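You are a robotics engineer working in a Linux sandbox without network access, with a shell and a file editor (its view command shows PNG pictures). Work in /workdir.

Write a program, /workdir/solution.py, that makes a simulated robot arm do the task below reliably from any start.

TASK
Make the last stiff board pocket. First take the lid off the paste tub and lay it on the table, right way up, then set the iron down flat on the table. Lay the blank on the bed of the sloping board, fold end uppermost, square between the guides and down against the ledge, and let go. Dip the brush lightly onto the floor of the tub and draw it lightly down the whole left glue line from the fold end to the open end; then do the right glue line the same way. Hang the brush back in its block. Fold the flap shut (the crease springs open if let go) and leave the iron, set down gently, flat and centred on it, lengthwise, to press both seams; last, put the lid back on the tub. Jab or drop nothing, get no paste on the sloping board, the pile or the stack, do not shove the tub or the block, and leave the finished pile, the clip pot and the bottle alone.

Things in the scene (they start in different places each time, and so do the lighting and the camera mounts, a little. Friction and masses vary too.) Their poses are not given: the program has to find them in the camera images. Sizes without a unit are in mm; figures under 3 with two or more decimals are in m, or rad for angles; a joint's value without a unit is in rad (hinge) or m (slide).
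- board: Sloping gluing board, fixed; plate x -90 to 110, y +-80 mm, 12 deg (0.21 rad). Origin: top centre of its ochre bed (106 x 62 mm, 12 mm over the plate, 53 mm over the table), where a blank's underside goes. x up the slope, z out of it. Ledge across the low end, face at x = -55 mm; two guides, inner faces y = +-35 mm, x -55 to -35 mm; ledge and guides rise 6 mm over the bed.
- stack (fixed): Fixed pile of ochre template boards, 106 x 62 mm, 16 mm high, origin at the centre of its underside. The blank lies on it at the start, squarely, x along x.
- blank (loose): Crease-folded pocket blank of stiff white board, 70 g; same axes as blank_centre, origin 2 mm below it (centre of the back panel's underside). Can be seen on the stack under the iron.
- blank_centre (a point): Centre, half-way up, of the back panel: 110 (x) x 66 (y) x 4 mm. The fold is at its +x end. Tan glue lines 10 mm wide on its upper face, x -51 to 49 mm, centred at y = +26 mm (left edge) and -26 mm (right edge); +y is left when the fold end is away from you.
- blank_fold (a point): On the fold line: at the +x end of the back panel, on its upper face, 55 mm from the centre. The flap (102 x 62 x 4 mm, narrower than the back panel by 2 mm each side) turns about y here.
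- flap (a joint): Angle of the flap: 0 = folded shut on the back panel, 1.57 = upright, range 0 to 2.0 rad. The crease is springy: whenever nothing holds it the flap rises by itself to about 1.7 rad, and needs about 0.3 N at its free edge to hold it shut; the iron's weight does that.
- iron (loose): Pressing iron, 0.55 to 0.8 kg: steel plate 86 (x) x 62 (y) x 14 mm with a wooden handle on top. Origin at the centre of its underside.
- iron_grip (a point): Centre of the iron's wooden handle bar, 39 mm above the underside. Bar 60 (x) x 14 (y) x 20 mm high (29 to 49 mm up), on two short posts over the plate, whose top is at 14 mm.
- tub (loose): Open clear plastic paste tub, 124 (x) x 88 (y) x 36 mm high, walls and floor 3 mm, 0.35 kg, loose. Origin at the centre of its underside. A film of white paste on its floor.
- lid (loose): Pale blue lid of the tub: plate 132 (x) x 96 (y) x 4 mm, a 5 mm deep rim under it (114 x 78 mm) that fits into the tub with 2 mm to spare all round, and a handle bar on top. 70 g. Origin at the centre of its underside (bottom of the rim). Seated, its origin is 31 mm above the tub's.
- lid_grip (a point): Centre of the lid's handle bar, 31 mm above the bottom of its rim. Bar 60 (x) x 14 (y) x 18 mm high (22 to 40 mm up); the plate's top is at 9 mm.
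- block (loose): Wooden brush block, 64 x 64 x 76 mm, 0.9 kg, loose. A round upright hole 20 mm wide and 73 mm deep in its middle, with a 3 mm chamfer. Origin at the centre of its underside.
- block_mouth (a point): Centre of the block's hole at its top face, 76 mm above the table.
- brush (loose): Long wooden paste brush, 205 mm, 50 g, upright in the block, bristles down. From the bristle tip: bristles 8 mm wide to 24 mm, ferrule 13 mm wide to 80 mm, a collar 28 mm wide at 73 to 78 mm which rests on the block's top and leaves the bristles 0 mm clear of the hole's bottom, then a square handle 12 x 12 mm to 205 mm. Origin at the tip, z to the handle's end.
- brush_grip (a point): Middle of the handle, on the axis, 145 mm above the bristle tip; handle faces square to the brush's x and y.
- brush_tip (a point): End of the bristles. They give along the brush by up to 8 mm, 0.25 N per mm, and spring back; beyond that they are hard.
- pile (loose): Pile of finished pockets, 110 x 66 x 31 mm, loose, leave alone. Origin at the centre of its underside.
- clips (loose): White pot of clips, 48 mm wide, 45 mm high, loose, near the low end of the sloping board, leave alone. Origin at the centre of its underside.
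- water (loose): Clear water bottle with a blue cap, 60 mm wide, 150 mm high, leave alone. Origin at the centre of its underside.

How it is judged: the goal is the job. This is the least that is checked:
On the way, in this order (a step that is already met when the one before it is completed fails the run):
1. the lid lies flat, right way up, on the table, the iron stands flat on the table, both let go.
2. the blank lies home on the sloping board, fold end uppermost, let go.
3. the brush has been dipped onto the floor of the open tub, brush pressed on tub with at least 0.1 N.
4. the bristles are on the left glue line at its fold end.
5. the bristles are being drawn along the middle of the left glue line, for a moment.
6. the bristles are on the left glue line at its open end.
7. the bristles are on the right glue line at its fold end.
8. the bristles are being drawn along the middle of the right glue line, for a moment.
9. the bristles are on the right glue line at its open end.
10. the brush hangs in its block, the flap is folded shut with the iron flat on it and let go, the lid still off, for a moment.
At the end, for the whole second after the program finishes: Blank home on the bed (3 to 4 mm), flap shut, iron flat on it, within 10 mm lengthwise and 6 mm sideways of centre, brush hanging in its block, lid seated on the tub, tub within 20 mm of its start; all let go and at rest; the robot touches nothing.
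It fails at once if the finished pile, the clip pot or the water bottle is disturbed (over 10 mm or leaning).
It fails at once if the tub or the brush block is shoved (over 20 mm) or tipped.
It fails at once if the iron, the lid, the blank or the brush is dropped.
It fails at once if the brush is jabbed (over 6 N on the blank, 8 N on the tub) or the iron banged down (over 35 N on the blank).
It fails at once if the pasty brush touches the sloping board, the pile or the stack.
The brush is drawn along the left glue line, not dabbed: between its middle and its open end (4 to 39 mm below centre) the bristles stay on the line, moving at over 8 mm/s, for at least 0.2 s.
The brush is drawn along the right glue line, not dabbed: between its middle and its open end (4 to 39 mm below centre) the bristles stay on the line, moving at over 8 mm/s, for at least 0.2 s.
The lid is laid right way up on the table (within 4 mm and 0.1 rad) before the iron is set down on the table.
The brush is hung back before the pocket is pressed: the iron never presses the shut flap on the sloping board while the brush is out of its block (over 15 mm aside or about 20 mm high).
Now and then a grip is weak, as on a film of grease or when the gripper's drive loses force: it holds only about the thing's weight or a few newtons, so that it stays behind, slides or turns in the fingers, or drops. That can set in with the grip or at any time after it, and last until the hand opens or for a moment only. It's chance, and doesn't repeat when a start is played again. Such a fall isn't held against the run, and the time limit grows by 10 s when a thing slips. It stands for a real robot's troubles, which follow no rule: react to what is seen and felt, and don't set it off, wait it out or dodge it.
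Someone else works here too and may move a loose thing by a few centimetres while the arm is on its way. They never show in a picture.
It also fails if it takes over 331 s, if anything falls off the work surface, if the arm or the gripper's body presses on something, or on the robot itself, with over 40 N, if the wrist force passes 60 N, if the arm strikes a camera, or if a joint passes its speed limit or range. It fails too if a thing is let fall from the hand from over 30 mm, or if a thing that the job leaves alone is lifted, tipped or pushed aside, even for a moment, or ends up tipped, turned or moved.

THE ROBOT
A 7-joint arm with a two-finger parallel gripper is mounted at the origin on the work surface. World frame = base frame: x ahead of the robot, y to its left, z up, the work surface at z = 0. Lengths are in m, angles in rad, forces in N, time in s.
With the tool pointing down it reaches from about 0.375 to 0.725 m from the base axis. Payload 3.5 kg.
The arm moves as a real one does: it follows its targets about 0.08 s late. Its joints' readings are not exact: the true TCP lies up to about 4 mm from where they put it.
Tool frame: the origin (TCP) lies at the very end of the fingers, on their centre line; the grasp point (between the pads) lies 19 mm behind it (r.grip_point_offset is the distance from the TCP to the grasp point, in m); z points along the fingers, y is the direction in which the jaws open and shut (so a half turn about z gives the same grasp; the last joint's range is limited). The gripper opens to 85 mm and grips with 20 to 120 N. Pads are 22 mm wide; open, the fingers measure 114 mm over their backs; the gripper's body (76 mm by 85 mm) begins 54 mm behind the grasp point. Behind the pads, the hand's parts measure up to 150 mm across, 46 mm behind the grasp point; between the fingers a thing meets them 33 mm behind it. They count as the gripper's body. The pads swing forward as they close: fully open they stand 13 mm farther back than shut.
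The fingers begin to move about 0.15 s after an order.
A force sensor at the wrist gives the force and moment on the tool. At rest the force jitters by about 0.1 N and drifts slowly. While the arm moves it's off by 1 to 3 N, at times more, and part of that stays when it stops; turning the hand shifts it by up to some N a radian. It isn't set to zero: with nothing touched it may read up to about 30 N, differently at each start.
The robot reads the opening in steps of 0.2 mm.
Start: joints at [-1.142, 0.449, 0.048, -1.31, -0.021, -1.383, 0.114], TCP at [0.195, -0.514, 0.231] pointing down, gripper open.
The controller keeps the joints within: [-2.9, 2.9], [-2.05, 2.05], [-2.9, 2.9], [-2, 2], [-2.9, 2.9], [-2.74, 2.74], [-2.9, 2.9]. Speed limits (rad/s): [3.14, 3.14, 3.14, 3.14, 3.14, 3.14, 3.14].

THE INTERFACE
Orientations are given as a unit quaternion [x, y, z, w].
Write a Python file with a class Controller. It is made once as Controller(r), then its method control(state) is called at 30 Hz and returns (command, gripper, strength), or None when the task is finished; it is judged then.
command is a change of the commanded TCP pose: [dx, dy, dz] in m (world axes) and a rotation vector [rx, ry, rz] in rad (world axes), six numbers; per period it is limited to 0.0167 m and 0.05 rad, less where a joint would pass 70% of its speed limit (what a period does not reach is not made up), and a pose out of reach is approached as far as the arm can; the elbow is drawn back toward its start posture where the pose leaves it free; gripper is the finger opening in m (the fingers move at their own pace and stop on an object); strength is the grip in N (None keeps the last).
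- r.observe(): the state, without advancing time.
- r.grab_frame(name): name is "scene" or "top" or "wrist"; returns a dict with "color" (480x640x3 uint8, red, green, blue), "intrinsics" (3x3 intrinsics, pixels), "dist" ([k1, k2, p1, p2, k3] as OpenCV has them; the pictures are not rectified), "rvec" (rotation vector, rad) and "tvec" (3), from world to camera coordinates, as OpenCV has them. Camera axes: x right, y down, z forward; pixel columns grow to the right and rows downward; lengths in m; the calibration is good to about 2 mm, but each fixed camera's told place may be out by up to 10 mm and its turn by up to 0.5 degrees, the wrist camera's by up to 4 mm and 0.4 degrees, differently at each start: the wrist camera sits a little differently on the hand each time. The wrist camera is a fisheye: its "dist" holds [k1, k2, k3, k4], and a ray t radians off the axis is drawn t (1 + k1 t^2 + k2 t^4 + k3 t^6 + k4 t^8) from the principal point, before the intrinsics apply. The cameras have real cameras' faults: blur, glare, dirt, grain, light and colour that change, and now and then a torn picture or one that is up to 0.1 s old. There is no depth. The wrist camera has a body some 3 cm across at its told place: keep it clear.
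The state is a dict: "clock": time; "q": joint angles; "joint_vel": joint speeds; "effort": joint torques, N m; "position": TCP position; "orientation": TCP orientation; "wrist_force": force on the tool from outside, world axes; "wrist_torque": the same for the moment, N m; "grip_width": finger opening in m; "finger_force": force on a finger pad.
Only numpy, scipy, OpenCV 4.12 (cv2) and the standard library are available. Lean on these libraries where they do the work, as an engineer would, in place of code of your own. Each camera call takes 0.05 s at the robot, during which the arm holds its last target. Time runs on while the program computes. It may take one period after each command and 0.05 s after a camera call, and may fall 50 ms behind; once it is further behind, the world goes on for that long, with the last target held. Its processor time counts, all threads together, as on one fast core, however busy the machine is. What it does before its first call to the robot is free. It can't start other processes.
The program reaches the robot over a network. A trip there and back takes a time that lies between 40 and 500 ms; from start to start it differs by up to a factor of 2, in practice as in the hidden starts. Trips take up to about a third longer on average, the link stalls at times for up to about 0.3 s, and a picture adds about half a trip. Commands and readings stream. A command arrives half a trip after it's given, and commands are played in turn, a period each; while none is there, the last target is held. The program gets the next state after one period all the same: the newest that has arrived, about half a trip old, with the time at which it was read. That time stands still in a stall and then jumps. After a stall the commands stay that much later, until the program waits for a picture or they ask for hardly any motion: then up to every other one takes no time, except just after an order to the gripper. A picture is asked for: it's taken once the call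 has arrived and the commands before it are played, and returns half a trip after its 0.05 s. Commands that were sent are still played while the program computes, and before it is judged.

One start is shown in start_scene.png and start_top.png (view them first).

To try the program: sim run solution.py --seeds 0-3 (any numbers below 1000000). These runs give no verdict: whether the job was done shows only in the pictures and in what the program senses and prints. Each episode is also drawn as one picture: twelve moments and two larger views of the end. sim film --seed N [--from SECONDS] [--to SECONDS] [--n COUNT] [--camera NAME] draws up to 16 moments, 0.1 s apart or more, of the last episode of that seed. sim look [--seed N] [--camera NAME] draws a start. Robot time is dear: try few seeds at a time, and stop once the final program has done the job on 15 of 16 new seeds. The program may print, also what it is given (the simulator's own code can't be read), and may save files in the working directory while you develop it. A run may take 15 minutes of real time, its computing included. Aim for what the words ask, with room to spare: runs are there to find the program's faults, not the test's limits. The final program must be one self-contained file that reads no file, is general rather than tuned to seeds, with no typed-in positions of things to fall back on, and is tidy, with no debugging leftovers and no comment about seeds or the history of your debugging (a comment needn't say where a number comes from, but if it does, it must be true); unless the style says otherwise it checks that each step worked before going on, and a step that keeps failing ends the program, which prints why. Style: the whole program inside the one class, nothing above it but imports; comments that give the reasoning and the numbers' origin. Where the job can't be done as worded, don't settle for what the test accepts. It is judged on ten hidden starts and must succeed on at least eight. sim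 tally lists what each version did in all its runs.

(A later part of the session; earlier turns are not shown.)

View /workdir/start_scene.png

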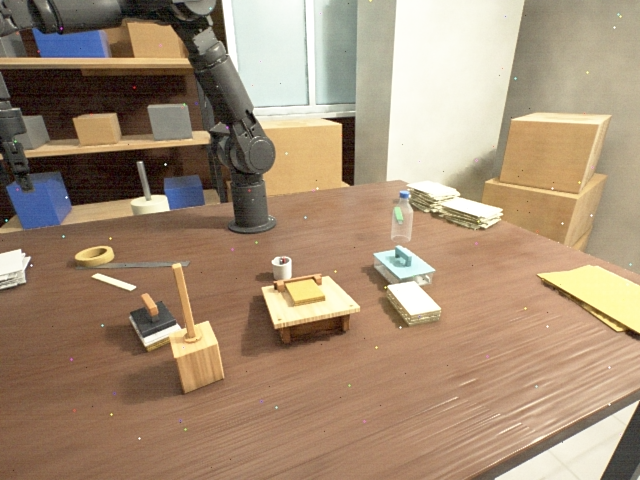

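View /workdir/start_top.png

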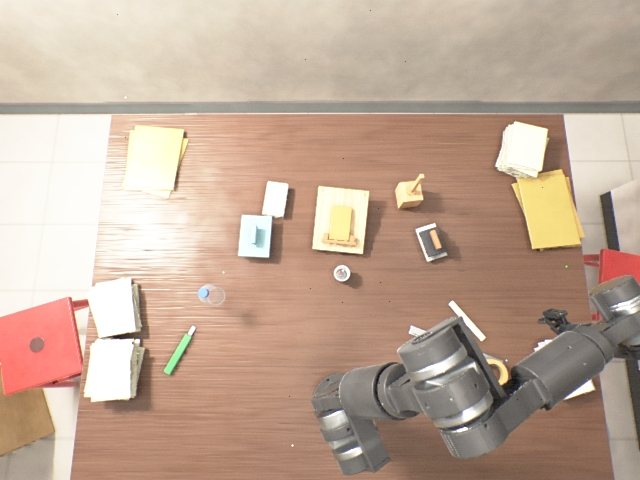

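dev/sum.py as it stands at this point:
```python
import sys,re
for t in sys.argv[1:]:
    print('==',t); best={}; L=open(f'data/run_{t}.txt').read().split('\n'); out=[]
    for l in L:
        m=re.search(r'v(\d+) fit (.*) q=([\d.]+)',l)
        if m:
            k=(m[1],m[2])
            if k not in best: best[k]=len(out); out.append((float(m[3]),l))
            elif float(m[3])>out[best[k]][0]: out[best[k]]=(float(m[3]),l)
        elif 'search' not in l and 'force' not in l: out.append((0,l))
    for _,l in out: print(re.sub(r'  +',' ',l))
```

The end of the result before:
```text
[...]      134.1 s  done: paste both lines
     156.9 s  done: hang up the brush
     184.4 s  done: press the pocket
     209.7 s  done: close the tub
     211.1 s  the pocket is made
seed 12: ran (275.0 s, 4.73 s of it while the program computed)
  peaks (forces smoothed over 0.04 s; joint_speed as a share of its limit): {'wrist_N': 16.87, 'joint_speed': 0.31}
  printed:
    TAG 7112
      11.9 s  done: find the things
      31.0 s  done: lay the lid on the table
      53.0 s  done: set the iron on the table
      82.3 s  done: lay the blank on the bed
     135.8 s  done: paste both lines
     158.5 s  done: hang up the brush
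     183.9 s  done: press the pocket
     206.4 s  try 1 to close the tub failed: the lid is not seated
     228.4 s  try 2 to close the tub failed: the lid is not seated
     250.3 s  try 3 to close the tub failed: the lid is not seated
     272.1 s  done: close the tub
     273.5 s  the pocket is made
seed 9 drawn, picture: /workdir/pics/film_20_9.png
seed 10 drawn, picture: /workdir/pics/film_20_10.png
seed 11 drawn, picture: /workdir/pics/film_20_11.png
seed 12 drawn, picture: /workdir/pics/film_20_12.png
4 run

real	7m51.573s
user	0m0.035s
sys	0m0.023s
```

```bash
cd /workdir && ls; ls dev data pics | head -120; python3 dev/sum.py 7112 | tail -40; sim tally
```

```bash
cd /workdir && cat solution.py | head -450
```

```bash
cd /workdir && sed -n 451,860p solution.py
```

```bash
cd /workdir && sed -n 861,1300p solution.py; cat dev/harness.py
```

```text
data
dev
m.png
m2.png
p.png
pics
solution.py
start_scene.png
start_top.png
data:
p0.pkl
run_14188.pkl
run_14188.txt
run_21103.pkl
run_21103.txt
run_2811.pkl
run_2811.txt
run_295.pkl
run_295.txt
run_4317.pkl
run_4317.txt
run_5062.pkl
run_5062.txt
run_5970.pkl
run_5970.txt
run_694.pkl
run_694.txt
run_7112.pkl
run_7112.txt
run_8544.pkl
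run_8544.txt
run_9323.pkl
run_9323.txt
run_9521.pkl
run_9521.txt
run_9668.pkl
run_9668.txt
s1.pkl

dev:
__pycache__
a0.py
a1.py
base.py
build.sh
crop.py
crops.py
ed.py
harness.py
kin.py
mont.py
p_head.py
p_motion.py
p_task.py
p_top.py
p_vision.py
plot.py
probe0.py
run.py
s1.py
s1_body.py
sum.py
t1.py
t10.py
t11.py
t2.py
t3.py
t4.py
t5.py
t6.py
t7.py
t8.py
t9.py
v.py
vt.py

pics:
film_12_1.png
film_12_2.png
film_12_3.png
film_12_4.png
film_16_5.png
film_16_6.png
film_16_7.png
film_16_8.png
film_1_0.png
film_20_10.png
film_20_11.png
film_20_12.png
film_20_9.png
film_2_0.png
film_3_0.png
film_4_0.png
film_8_1.png
film_8_2.png
film_8_3.png
film_8_4.png
look_1.png
look_10.png
look_11.png
look_12.png
look_13.png
look_14.png
look_15.png
look_16.png
look_17.png
look_18.png
look_19.png
look_2.png
look_20.png
look_21.png
look_22.png
look_23.png
look_24.png
look_25.png
look_26.png
look_27.png
look_28.png
look_29.png
look_3.png
look_30.png
look_31.png
look_32.png
look_33.png
look_34.png
look_35.png
look_36.png
look_37.png
look_38.png
 176.5 v32 fit board q=0.79 [536.6 27.6 49.8 -8.2 -11.8 -0. ] d=[ 0.2 -0.8 -0. -0.1 0.5 -1. ]
 181.8 feel iron travel=13.0 felt=6.15 lag=0.47 took 4.7
 183.9 v33 fit iron q=0.76 [535.8 28.7 57.8 -8.1 -11.9 -0.2] d=[-0.2 0.7 0. -2.4 -0.8 -0.7]
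 183.9 v33 fit board q=0.70 [536.4 27.7 50.5 -8.1 -11.8 -0. ] d=[-0.1 0.1 0.7 0.1 1. 0.3]
 183.9 v33 fit shut blank q=0.81 [536.2 27.4 50.5 -8.2 -11.8 0. ] d=[-0.1 -0.3 0. 0.2 0.2 -1.9]
 183.9 >> done: press the pocket
 188.3 v34 fit tub q=0.74 [472.8 260.7 -4.5 0.8 0. 0. ] d=[ 0.2 -2.9 0.3 0.1 0.7 -4.5]
 192.8 v35 fit lid q=1.00 [474.8 445.2 -3. 0.8 0.2 -0. ] d=[ 0. 0. 0.1 -0.5 3.6 0.6]
 194.5 v36 fit lid q=1.00 [475. 445. -3.6 0.7 0.1 -0. ] d=[ 0.2 -0.2 -0.6 -0.1 1.5 -1. ]
 199.6 v37 fit lid q=1.00 [470.9 386.5 56.1 0.8 0.2 0. ] d=[ 0.3 0. 0.2 -0. 4.1 -2.5]
 199.6 v37 fit tub q=0.93 [475.1 259.6 -4.7 0.8 0.3 -0. ] d=[ 2.4 1.7 -0.3 0.1 4.9 -80.8]
 204.1 feel lid travel=13.0 felt=4.14 lag=0.42 took 2.9
 206.4 v38 fit lid q=1.00 [472.4 260.9 30.6 0.8 2.8 -0. ] d=[-0.3 0.2 2.3 -0.9 48.8 0.3]
 206.4 >> try 1 to close the tub failed: the lid is not seated
 211.6 v40 fit lid q=1.00 [472.1 261.1 29.3 0.9 3.4 -0.8] d=[ 11.6 -6. 32.1 -14.8 59.8 2. ]
 214.2 v41 fit lid q=0.77 [472.5 261.1 30. 0.9 0.2 -0. ] d=[ 0.8 0.1 1.5 0.1 2. 83.9]
 216.0 v42 fit lid q=0.94 [472.9 260.9 29.8 0.8 0.1 -0. ] d=[ 0.4 -0.2 -0.2 -0. 1.7 -3.1]
 221.0 v43 fit lid q=1.00 [471. 385.8 57.2 0.9 1.5 0. ] d=[-0.2 0.1 0.1 0. 27.9 -2.8]
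 221.0 v43 fit tub q=0.93 [475.3 260.1 -3.9 0.8 0.2 0. ] d=[ 1.6 -0.7 -0.9 0.2 5.2 -5. ]
 226.1 feel lid travel=13.0 felt=5.85 lag=0.43 took 3.5
 228.4 v44 fit lid q=1.00 [473.2 261. 30.6 1.1 2.8 -0.2] d=[-0.5 0.2 2.3 -3.2 51.4 1.7]
 228.4 >> try 2 to close the tub failed: the lid is not seated
 233.6 v46 fit lid q=1.00 [472.6 261.2 29.3 1.2 3.1 -0.8] d=[ 11.3 -6. 32.1 -13.2 54.9 0.9]
 236.2 v47 fit lid q=0.81 [473.2 261.7 32.4 1.4 0.1 -0. ] d=[ 0.8 0.4 2.7 -0.5 2.3 -73.8]
 237.9 v48 fit lid q=0.89 [473.8 261. 31. 1. 0.1 -0. ] d=[ 0.6 -0.7 -1.3 -0.3 1.6 -6.1]
 242.8 v49 fit lid q=1.00 [471. 386.3 59. 1.2 1.5 -0. ] d=[-0.3 0.3 -0.9 0. 28.4 -2.8]
 242.8 v49 fit tub q=0.99 [475.5 261. -2.3 0.8 0.2 0.1] d=[ 1.1 -0.3 -2. 0.5 4.9 69. ]
 248.0 feel lid travel=13.0 felt=5.5 lag=0.45 took 3.7
 250.3 v50 fit lid q=1.00 [474. 261.3 30.4 1.4 2.9 -0.2] d=[-0.4 -0. 2.2 -2.9 52. 0.4]
 250.3 >> try 3 to close the tub failed: the lid is not seated
 255.4 v52 fit lid q=1.00 [473.6 261.5 29.1 1.5 3.3 -0.9] d=[ 11.5 -6.1 31.9 -15.7 57.6 1.6]
 258.0 v53 fit lid q=0.82 [474.2 261.9 32.9 1.6 0.1 -0. ] d=[ 0.7 0.5 1.5 -0.6 1.8 -72.7]
 259.7 v54 fit lid q=0.88 [474.8 261.3 31.3 1.3 0.1 -0. ] d=[ 0.6 -0.6 -1.6 -0.3 1.5 -5.4]
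 264.7 v55 fit lid q=1.00 [470.7 387.1 60.5 1.6 1.5 0. ] d=[-0.5 0.5 -1. 0.1 28.6 -2.8]
 264.7 v55 fit tub q=0.99 [475.6 261.6 -1.1 0.7 0.2 0.1] d=[ 0.6 -0.4 -2.4 0.7 4.5 -18.9]
 269.8 feel lid travel=13.0 felt=5.58 lag=0.43 took 3.5
 272.1 v56 fit lid q=0.94 [475.1 261.6 27.8 1.6 0.6 0.8] d=[ 0.1 -0.4 -0.4 13. 11.3 -4.3]
 272.1 >> done: close the tub
 273.5 >> the pocket is made

version 1, dev/probe0.py: 1 runs, on seeds 0; peak wrist force 1 N, highest fall 0 mm, largest shift of a thing to be left alone 0 mm
version 2, dev/s1.py: 1 runs, on seeds 0; peak wrist force 3 N, highest fall 0 mm, largest shift of a thing to be left alone 0 mm
version 3, dev/run.py: 1 runs, on seeds 0; peak wrist force 9 N, highest fall 0 mm, largest shift of a thing to be left alone 0 mm
version 4, dev/run.py: 1 runs, on seeds 0; peak wrist force 21 N, highest fall 0 mm, largest shift of a thing to be left alone 0 mm
version 5, dev/run.py: 4 runs, on seeds 1-4; peak wrist force 41 N, highest fall 0 mm, largest shift of a thing to be left alone 0 mm
version 6, dev/run.py: 4 runs, on seeds 1-4; peak wrist force 17 N, highest fall 0 mm, largest shift of a thing to be left alone 0 mm
version 7, dev/run.py: 4 runs, on seeds 5-8; peak wrist force 14 N, highest fall 0 mm, largest shift of a thing to be left alone 0 mm
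version 8, dev/run.py: 4 runs, on seeds 9-12; peak wrist force 17 N, highest fall 0 mm, largest shift of a thing to be left alone 0 mm
The program as it stands hasn't run.
```

```text
from collections import deque
from types import SimpleNamespace

import cv2
import numpy as np
from scipy.spatial import ConvexHull
from scipy.spatial.transform import Rotation


class Controller:
    """Makes one board pocket.

    The job is a generator that yields one command a period. Things are found by fitting box
    models to the edges in the pictures: roughly from the top camera, then closely from the wrist
    camera just before each grip and each setting down. A held thing and its goal are measured by
    the same camera from nearly the same arm pose, so the errors of arm and camera largely cancel;
    the last millimetres are done by touch. Every step is checked and, if need be, done again.
    Poses are 4 x 4 matrices in the frame of the joints' readings.
    """

    class Failure(Exception):
        """The job cannot go on."""

    class Retry(Exception):
        """This try at a step went wrong."""

    RATE = 30
    TRIES = 4
    OPEN = 0.085
    GRASP_POINT = 0.0187
    SLOPE = 0.21
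    TABLE_COLOUR = (125, 90, 78)
    UP = np.array([0.0, 0.0, 1.0])
    POINT_DOWN = np.diag([1.0, -1.0, -1.0, 1.0])
    # An empty hand at this height clears the tallest thing, the hanging brush (208 mm).
    CRUISE = 0.235
    # For each thing that is carried: its width between the pads, the grip force, and how far
    # above the grip the open fingers clear it by about 20 mm while the camera looks.
    GRIPS = {"lid": (0.014, 50, 0.045), "iron": (0.014, 70, 0.045),
             "blank": (0.066, 35, 0.06), "brush": (0.012, 60, 0.06)}
    # Radius round the origin and height above it of each thing, for keeping clear of it. The bottle
    # is found only by the top camera and gets 15 mm more.
    BULK = {"board": (0.13, 0.025), "stack": (0.062, 0.016), "blank": (0.064, 0.008),
            "iron": (0.053, 0.049), "lid": (0.082, 0.04), "tub": (0.076, 0.036),
            "block": (0.046, 0.076), "brush": (0.014, 0.205), "pile": (0.064, 0.031),
            "clips": (0.024, 0.045), "water": (0.045, 0.15)}
    # How far a fit may stray from its first guess (x, y, z, turns about them, swelling): for a thing on
    # a known surface, for one that may lie askew, and for one between the pads.
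    RESTING = (0.01, 0.01, 0.0015, 0.004, 0.004, 0.1, 0.4)
    ASKEW = (0.01, 0.01, 0.01, 0.15, 0.15, 0.15, 0.3)
    HELD = (0.003, 0.001, 0.003, 0.006, 0.015, 0.015, 0.4)
    CLOSE = (0.004, 0.004, 0.001, 0.004, 0.004, 0.02, 0.4)
    HANGING = (0.002, 0.002, 0.0005, 0.004, 0.004, 0.02, 0.6)
    # The same for the board, when it is measured again from another pose of the arm.
    FIXED = (0.002, 0.002, 0.0015, 0.003, 0.003, 0.004, 0.3)
    # A fit counts when this share of the model's edge points lies on an edge of the picture.
    GOOD_FIT = 0.35

    def __init__(self, r):
        self.r = r
        self.models = self.build_models()
        self.mount_error = np.eye(4)
        self.where = {}
        self.level = 0.0                # the table's height as the arm reads it
        self.lag = 0.6                  # from a command to its showing in the readings
        self.held = self.in_hand = self.held_width = self.lost = None
        self.brush_moved = self.blank_at_risk = False
        self.state = self.target = self.steer = self.top_view = None
        self.forces, self.trips = deque(maxlen=10), deque(maxlen=7)
        self.opening, self.strength = self.OPEN, 50
        self.job = self.make_pocket()

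    def control(self, state):
        if self.state is None or state["clock"] > self.state["clock"]:
            self.forces.append(np.array(state["wrist_force"]))
        self.state = state
        if self.target is None:
            self.target = self.hand()
        try:
            return next(self.job), self.opening, self.strength
        except StopIteration:
            self.say("the pocket is made")
        except self.Failure as reason:
            self.say(f"stopped: {reason}")
        return None

    def say(self, text):
        print(f"{self.state['clock']:6.1f} s  {text}")

    # ------------------------------------------------------------------ geometry

    @staticmethod
    def pose(x=0.0, y=0.0, z=0.0, yaw=0.0, pitch=0.0):
        """4 x 4 pose: a shift, then a turn about z, then one about the new y."""
        T = np.eye(4)
        T[:3, :3] = Rotation.from_euler("ZY", [yaw, pitch]).as_matrix()
        T[:3, 3] = x, y, z
        return T

    @staticmethod
    def nudge(step):
        """4 x 4 pose from a shift and a rotation vector."""
        T = np.eye(4)
        T[:3, :3] = Rotation.from_rotvec(step[3:6]).as_matrix()
        T[:3, 3] = step[:3]
        return T

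    @staticmethod
    def gap(A, B):
        """Shift and rotation vector that lead from pose A to pose B, in A's axes."""
        D = np.linalg.inv(A) @ B
        return np.r_[D[:3, 3], Rotation.from_matrix(D[:3, :3]).as_rotvec()]

    @staticmethod
    def heading(T):
        return np.arctan2(T[1, 0], T[0, 0])

    @staticmethod
    def wrap(angle, period=2 * np.pi):
        return (angle + period / 2) % period - period / 2

    # -------------------------------------------------------------------- models

    @staticmethod
    def prism(outline, z, colour, frame=np.eye(4), spacing=2.5, shade=0.3):
        """A convex part from its outline and heights in mm, with points along its edges.

        A part without a colour is a veil: no edge that it hides or borders on is used. One without
        a spacing has no points. shade is how much darker upright faces are than level ones.
        """
        n = len(outline)
        corners = np.array([[*xy, h] for h in z for xy in outline]) / 1000
        corners = corners @ frame[:3, :3].T + frame[:3, 3]
        pairs = [(k + i, k + (i + 1) % n) for k in (0, n) for i in range(n)]
        if n == 4:
            pairs += [(i, i + n) for i in range(n)]
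        points, along = [np.zeros((0, 3))], [np.zeros((0, 3))]
        for a, b in pairs if colour and spacing else []:
            edge = corners[b] - corners[a]
            length = np.linalg.norm(edge)
            count = max(int(1000 * length / spacing) - 1, 6 if n == 4 and length > 0.009 else 1)
            points.append(corners[a] + np.outer(np.linspace(0, 1, count + 2)[1:-1], edge))
            along.append(np.tile(edge / length, (count, 1)))
        return SimpleNamespace(planes=np.unique(ConvexHull(corners).equations.round(7), axis=0),
                               points=np.vstack(points), along=np.vstack(along),
                               colour=np.array(colour or [np.nan] * 3, float), shade=shade)

    def box(self, x, y, z, colour=None, **options):
        """x and y are half sizes, or pairs of limits like z."""
        x, y = [(-v, v) if np.isscalar(v) else sorted(v) for v in (x, y)]
        outline = [(x[0], y[0]), (x[1], y[0]), (x[1], y[1]), (x[0], y[1])]
        return self.prism(outline, z, colour, **options)

    def disc(self, radius, z, colour, sides=20, **options):
        turn = np.linspace(0, 2 * np.pi, sides, endpoint=False)
        return self.prism(radius * np.c_[np.cos(turn), np.sin(turn)], z, colour, **options)

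    def build_models(self):
        """Sizes in mm are the task's; those it does not give, and the colours, are read off
        pictures. A colour only says which way the picture should change across an edge."""
        box, disc = self.box, self.disc
        white, ochre, pine = (245, 245, 245), (215, 180, 85), (245, 220, 170)
        beech, teak, tan = (235, 190, 135), (205, 140, 100), (225, 200, 155)
        blue, clear = (150, 205, 220), (170, 155, 150)
        # The steel may show lighter or darker than the table: only its hue is sure.
        steel = (85, 96, 106)

        # Rounded edges make handles and iron show a little smaller than they are, and blur their creases.
        # The bar's sides may be lit or in shade, so only the outline of its top is fitted.
        iron = [box(42.4, 30.4, (0.5, 13.3), steel, shade=0), box(29.3, 6.5, (47.9, 48), teak, spacing=5),
                box(29.3, 6.5, (30, 47.9), teak, spacing=None)]
        collar = disc(13.5, (73, 78), beech, sides=32, shade=0)
        panel = box(55, 33, (0, 4), white)
        glue = [box((-51, 49), (y - 5, y + 5), (4, 4.1), tan, spacing=6) for y in (26, -26)]
        # The open flap's angle changes with the blank's tilt, so a wedge veils all it may cover.
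        flap = self.prism([(55, 4), (64, 109), (86, 109), (61, 4)], (-32, 32), None,
                          frame=self.nudge([0, 0, 0, np.pi / 2, 0, 0]))

        def shut(z):
            return [box(55, 33, (z, z + 4), white), box((-47, 55), 31, (z + 4, z + 8), white)]

        return {
            "board": [box((-90, 110), 80, (-22, -12), pine, spacing=4),
                      box(53, 31, (-12, 0), ochre),
                      box((-63, -55), 50, (-12, 6), teak),
                      *[box((-55, -35), (35 * s, 47 * s), (-12, 6), teak) for s in (1, -1)]],
            "stack": [box(53, 31, (0, 16), ochre)],
            "blank": [panel, *glue, flap],
            "back panel": [panel],
            "shut blank": shut(0),
            "iron": iron,
            "iron on blank": iron + shut(-8),
            "lid": [box(66, 48, (5, 9), blue), box(29.5, 6.8, (23, 39.3), blue, shade=0)],
            # Only the clear tub's outline shows well; its long sides have a lip 2 mm wide.
            "tub": [box(62, 46, (34.5, 36), clear, shade=0), box(62, 44, (0, 34.5), clear, shade=0)],
            "paste": [box(59, 41, (0, 3), white)],
            "block": [box(32, 32, (0, 76), beech)],
            "brush": [box(5.8, 5.8, (80, 204.5), beech, spacing=1.5, shade=0), collar],
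            "held brush": [box(6.5, 6.5, (78, 205)), collar],
            "pile": [box(55, 33, (0, 31), white)],
            "clips": [disc(24, (0, 45), white), disc(20, (44, 45.5), (110, 105, 105))],
            "water": [disc(15, (135, 150), (70, 110, 220))],
        }

    @staticmethod
    def setback(width):
        """How far the pads stand behind the TCP. They swing on links; a 57 mm link, 6 mm past
        upright when shut, gives the stated 13 mm at full opening."""
        return np.sqrt(0.057 ** 2 - 0.006 ** 2) - np.sqrt(0.057 ** 2 - (width / 2 - 0.006) ** 2)

    def hand_model(self, width):
        """The two pads, then veils that match the rest of the hand's outline in the wrist camera."""
        y, z = 500 * width, -1000 * self.setback(width)
        parts = [self.box(11, (s * y, s * (y + 7)), (z - 37.5, z), (45, 45, 48), spacing=1.2) for s in (1, -1)]
        for s in (1, -1):
            parts += [self.box(8, (s * (y + 6), s * (y + 14)), (z - 45, z - 8)),
                      self.box(13, (s * (y + 3), s * (y + 42)), (-95, z - 45)),
                      self.box(20, (s * (y / 2 + 9), s * (y / 2 + 50)), (-110, z - 57))]
        return parts + [self.box(36, 60, (-130, -99))]

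    # -------------------------------------------------------------------- vision

    def make_view(self, frame, wrist, hand=None, width=None):
        camera = np.linalg.inv(self.nudge(np.r_[np.ravel(frame["tvec"]), np.ravel(frame["rvec"])]))
        # The median takes out the sensor's hot and dead pixels.
        image = cv2.medianBlur(np.ascontiguousarray(frame["color"]), 3).astype(np.float32)
        view = SimpleNamespace(image=cv2.GaussianBlur(image, (0, 0), 0.6), wrist=wrist, camera=camera,
                               K=np.array(frame["intrinsics"], float), dist=np.array(frame["dist"], float),
                               hand=hand, fingers=[], brightness=np.clip(np.median(image[::8, ::8]), 50, 130))
        if wrist:
            view.camera = camera @ self.mount_error
            view.fingers = [(self.hand_model(width), hand)]
        return view

    @staticmethod
    def project(view, points):
        """Pixels of world points, and their derivatives by a shift of those points."""
        R = view.camera[:3, :3]
        local = ((points - view.camera[:3, 3]) @ R)[:, None]
        zero = np.zeros(3)
        if view.wrist:
            pixels, jacobian = cv2.fisheye.projectPoints(local, zero, zero, view.K, view.dist)
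            jacobian = jacobian[:, 11:14]
        else:
            pixels, jacobian = cv2.projectPoints(local, zero, zero, view.K, view.dist)
            jacobian = jacobian[:, 3:6]
        pixels = np.where(local[:, 0, 2:] > 0, pixels[:, 0], -1.0)
        return pixels, jacobian.reshape(-1, 2, 3) @ R.T

    def cast(self, eye, rays, scene):
        """Distance to, and colour of, what each ray meets first among the posed models."""
        depth = np.full(len(rays), np.inf)
        colour = np.tile(np.array(self.TABLE_COLOUR, float), (len(rays), 1))
        for parts, T in scene:
            for part in parts:
                normals = part.planes[:, :3] @ T[:3, :3].T
                rate = rays @ normals.T + 1e-12
                reach = -(normals @ (eye - T[:3, 3]) + part.planes[:, 3]) / rate
                entries = np.where(rate < 0, reach, -np.inf)
                entry = entries.max(1)
                hit = (entry < np.where(rate > 0, reach, np.inf).min(1)) & (entry > 0) & (entry < depth)
                light = 1 - part.shade * (1 - np.abs(normals[entries[hit].argmax(1), 2]))
                depth[hit], colour[hit] = entry[hit], np.outer(light, part.colour)
        return depth, colour

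    def edges(self, view, parts, T, context, stride=1):
        """The model's edge points that this view should show, and the colour step across each."""
        local = np.vstack([part.points for part in parts])[::stride]
        along = np.vstack([part.along for part in parts])[::stride] @ T[:3, :3].T
        points, eye = local @ T[:3, :3].T + T[:3, 3], view.camera[:3, 3]
        distance = np.linalg.norm(points - eye, axis=1)
        rays = (points - eye) / distance[:, None]
        across = np.cross(rays, along)
        sine = np.linalg.norm(across, axis=1)
        across /= sine[:, None] + 1e-9
        aside = across * 1.5 / view.K[0, 0]
        fan = np.vstack([rays, rays + aside, rays - aside])
        depth, colour = self.cast(eye, fan, [(parts, T), *context])
        step = np.subtract(*colour.reshape(3, -1, 3)[1:])
        contrast = np.linalg.norm(step, axis=1)
        keep = (depth[:len(rays)] > distance - 0.001) & (contrast > 25) & (sine > 0.1)
        if view.fingers:
            hidden = self.cast(eye, np.vstack([rays + 2 * aside, rays - 2 * aside]), view.fingers)[0]
            keep &= hidden.reshape(2, -1).min(0) > distance + 0.01
        pixels = self.project(view, points)[0]
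        keep &= np.all((pixels > 6) & (pixels < np.array(view.image.shape[1::-1]) - 7), axis=1)
        return SimpleNamespace(local=local[keep], points=points[keep], along=along[keep],
                               across=across[keep], step=step[keep] / contrast[keep, None])

    def match_edges(self, view, edges, T, radius):
        """Look up to radius pixels to either side of each edge point for its colour step.

        Gives the offsets found, their weights, and their derivatives by the pose and by swelling.
        """
        pixels, by_shift = self.project(view, edges.local @ T[:3, :3].T + T[:3, 3])
        tangent = np.einsum("nij,nj->ni", by_shift, edges.along)
        tangent /= np.linalg.norm(tangent, axis=1, keepdims=True)
        normal = tangent[:, ::-1] * [1, -1]
        normal *= np.sign(np.einsum("ni,nij,nj->n", normal, by_shift, edges.across))[:, None]
        ticks = np.arange(-radius - 1.5, radius + 1.6, 0.5)
        line = pixels[:, None] + ticks[:, None] * normal[:, None]
        profile = sum(cv2.remap(view.image, (line + k * tangent[:, None]).astype(np.float32), None,
                                cv2.INTER_LINEAR, borderMode=cv2.BORDER_REPLICATE) for k in (-1.2, 0, 1.2))
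        profile /= 3
        signal = np.einsum("nkc,nc->nk", profile, edges.step)
        slope = signal[:, 4:] - signal[:, :-4]
        ticks, left, mid, right = ticks[3:-3], slope[:, :-2], slope[:, 1:-1], slope[:, 2:]
        peaks = np.where((mid >= left) & (mid > right), np.maximum(mid, 0), 0)
        rows, best = np.arange(len(peaks)), (peaks * np.exp(-(ticks / radius) ** 2)).argmax(1)
        bend = np.minimum((left - 2 * mid + right)[rows, best], -1e-6)
        offset = ticks[best] + 0.5 * np.clip((left - right)[rows, best] / (2 * bend), -0.5, 0.5)
        # Blur makes bright things swell: by about 0.2 pixels, and by 0.5 more where overexposed.
        before, after = profile[rows, best], profile[rows, best + 6]
        darkward = np.sign((before - after).sum(1))
        offset -= darkward * (0.2 + 0.5 * np.clip((np.maximum(before, after) - 235) / 15, 0, 1).mean(1))
        # Steps of under 4 % of the picture's brightness are grain; 20 % and more are sure.
        weight = np.clip((peaks[rows, best] / view.brightness - 0.04) / 0.16, 0, 1)
        by_shift = np.einsum("ni,nij->nj", normal, by_shift) @ T[:3, :3]
        return offset, weight, np.c_[by_shift, np.cross(edges.local, by_shift), darkward]

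    def refine(self, view, parts, T, sigma, context=(), radii=(8, 6, 4, 3, 2.5, 2.5)):
        """Fit a model's pose to the picture's edges by reweighted Gauss-Newton steps.

        sigma is how far the pose may lie from T, in its own axes, and how many pixels of swelling
        may be left over. Gives the pose and the share of edge points that lie on an edge.
        """
        prior, stiffness = T, 1 / np.square(sigma)
        swell, quality = 0.0, 0.0
        for radius in radii:
            edges = self.edges(view, parts, T, context)
            if len(edges.local) < 8:
                return T, 0.0
            offset, weight, jacobian = self.match_edges(view, edges, T, radius)
            offset -= jacobian[:, 6] * swell
            # Neighbouring points share their errors, so all together count as 150 at most.
            worth = weight * min(1, 150 / len(weight))
            state, step = np.r_[self.gap(prior, T), swell], np.zeros(7)
            for scale in (radius / 2, radius / 3, radius / 4, radius / 4):
                w = worth / (1 + ((offset - jacobian @ step) / scale) ** 2) ** 2
                step = np.linalg.solve(jacobian.T * w @ jacobian + np.diag(stiffness),
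                                       jacobian.T @ (w * offset) - stiffness * state)
            T, swell = T @ self.nudge(step), swell + step[6]
            quality = np.mean((np.abs(offset - jacobian @ step) < 1.2) & (weight > 0.15))
        return T, quality

    @staticmethod
    def plan_view(view, image, corner, cell, shape, z):
        """The picture laid out on the level plane at height z: columns along x, rows along y."""
        to_camera = np.linalg.inv(view.camera)[:3] @ np.array(
            [[cell, 0, corner[0]], [0, cell, corner[1]], [0, 0, z], [0, 0, 1]])
        make_maps = cv2.fisheye.initUndistortRectifyMap if view.wrist else cv2.initUndistortRectifyMap
        maps = make_maps(view.K, view.dist, np.linalg.inv(to_camera), np.eye(3), shape, cv2.CV_32FC1)
        return cv2.remap(image, *maps, cv2.INTER_LINEAR, borderMode=cv2.BORDER_REPLICATE)

    def search(self, view, parts, T, half, turns, cell=0.003, taken=(), support=np.eye(4)):
        """Slide a model over its support (the table unless given) by up to half from T, turned by
        each of turns. Gives the best pose for each turn, the best of all first.

        Only the directions of the colour steps count, so exposure does not. taken lists the centre
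        and radius of places where the model cannot be.
        """
        T = np.linalg.inv(support) @ T
        view = SimpleNamespace(**{**vars(view), "camera": np.linalg.inv(support) @ view.camera, "fingers": []})
        count = np.ceil(np.ones(2) * half / cell).astype(int)
        size = 2 * count + 1
        rim = int(max(np.linalg.norm(part.points, axis=1).max(initial=0) for part in parts) / cell) + 2
        corner, shape = T[:2, 3] - (count + rim) * cell, tuple((size + 2 * rim).tolist())
        blur = 0.4 * cell * view.K[0, 0] / np.linalg.norm(T[:3, 3] - view.camera[:3, 3])
        image, levels = cv2.GaussianBlur(view.image, (0, 0), blur), {}

        def steps(level):
            if level not in levels:
                plan = self.plan_view(view, image, corner, cell, shape, level * cell)
                grad = np.dstack([cv2.Sobel(plan, -1, 1, 0), cv2.Sobel(plan, -1, 0, 1)]) / 4
                grad = np.ascontiguousarray(grad.reshape(-1, 6).T)
                levels[level] = grad / (np.linalg.norm(grad, axis=0) + 25)
            return levels[level]

        xs, ys = np.meshgrid(*[T[k, 3] + cell * np.arange(-count[k], count[k] + 1) for k in (0, 1)])
        allowed = np.ones(xs.shape, bool)
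        for centre, radius in taken:
            allowed &= np.hypot(xs - centre[0], ys - centre[1]) > radius
        stride = max(1, sum(len(part.points) for part in parts) // 170)
        matches = []
        for turn in turns:
            turned = T.copy()
            turned[:3, :3] = self.pose(yaw=turn)[:3, :3] @ T[:3, :3]
            edges = self.edges(view, parts, turned, (), stride)
            level = np.flatnonzero(np.abs(edges.along[:, 2]) < 0.5)
            score, responses = np.zeros(xs.shape, np.float32), {}
            for k in level:
                normal = edges.along[k, 1::-1] * [1, -1]
                normal *= np.sign(normal @ edges.across[k, :2])
                # The points of one straight edge share a response map and differ only by a shift.
                key = round(edges.points[k, 2] / cell), *np.outer(normal, edges.step[k]).round(2).flat
                if key not in responses:
                    responses[key] = (np.float32(key[1:]) @ steps(key[0])).reshape(shape[::-1])
                i, j = np.rint((edges.points[k, :2] - corner) / cell).astype(int) - count
                score += responses[key][j:j + size[1], i:i + size[0]]
            score *= allowed / max(len(level), 1)
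            peak = np.unravel_index(score.argmax(), score.shape)
            turned[:2, 3] = xs[peak], ys[peak]
            matches.append((score[peak], support @ turned))
        return [P for _, P in sorted(matches, key=lambda match: -match[0])]

    # -------------------------------------------------------------------- motion

    def hand(self):
        T = np.eye(4)
        T[:3, :3] = Rotation.from_quat(self.state["orientation"]).as_matrix()
        T[:3, 3] = self.state["position"]
        return T

    def force(self, samples):
        return np.median(list(self.forces)[-samples:], axis=0)

    @staticmethod
    def shifted(T, by):
        T = T.copy()
        T[:3, 3] += by
        return T

    def at_height(self, T, z):
        return self.shifted(T, (z - T[2, 3]) * self.UP)

    @staticmethod
    def overreach(T):
        """How far the wrist would be outside its safe distance from the shoulder.

        Fitted to the arm's own readings: the shoulder is 0.248 m up, the wrist 0.321 m behind the
        TCP, and the two links span 0.786 m when straight (where the elbow may flip) and 0.43 m at
        the elbow's limit.
        """
        span = np.linalg.norm(T[:3, 3] - 0.321 * T[:3, 2] - [0, 0, 0.248])
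        return max(span - 0.772, 0.437 - span, 0.0)

    def send(self, T):
        """Command pose T for one period, and watch the grip."""
        turn = Rotation.from_matrix(T[:3, :3] @ self.target[:3, :3].T).as_rotvec()
        step, self.target = np.r_[T[:3, 3] - self.target[:3, 3], turn], T
        if self.held and self.steer is not None:
            # Joint friction leaves the hand up to 1.5 mm off. Across the direction of a precise
            # stroke that is integrated away, slowly enough (1 / s) to stay stable on a slow link.
            error = ((T - self.hand()) @ self.in_hand)[:3, 3]
            step[:3] += np.clip(error - (error @ self.steer) * self.steer, -0.002, 0.002) / self.RATE
        yield step
        if self.held and self.state["grip_width"] < self.held_width - 0.006:
            self.lose(f"the {self.held} slipped out of the fingers")

    def lose(self, reason):
```

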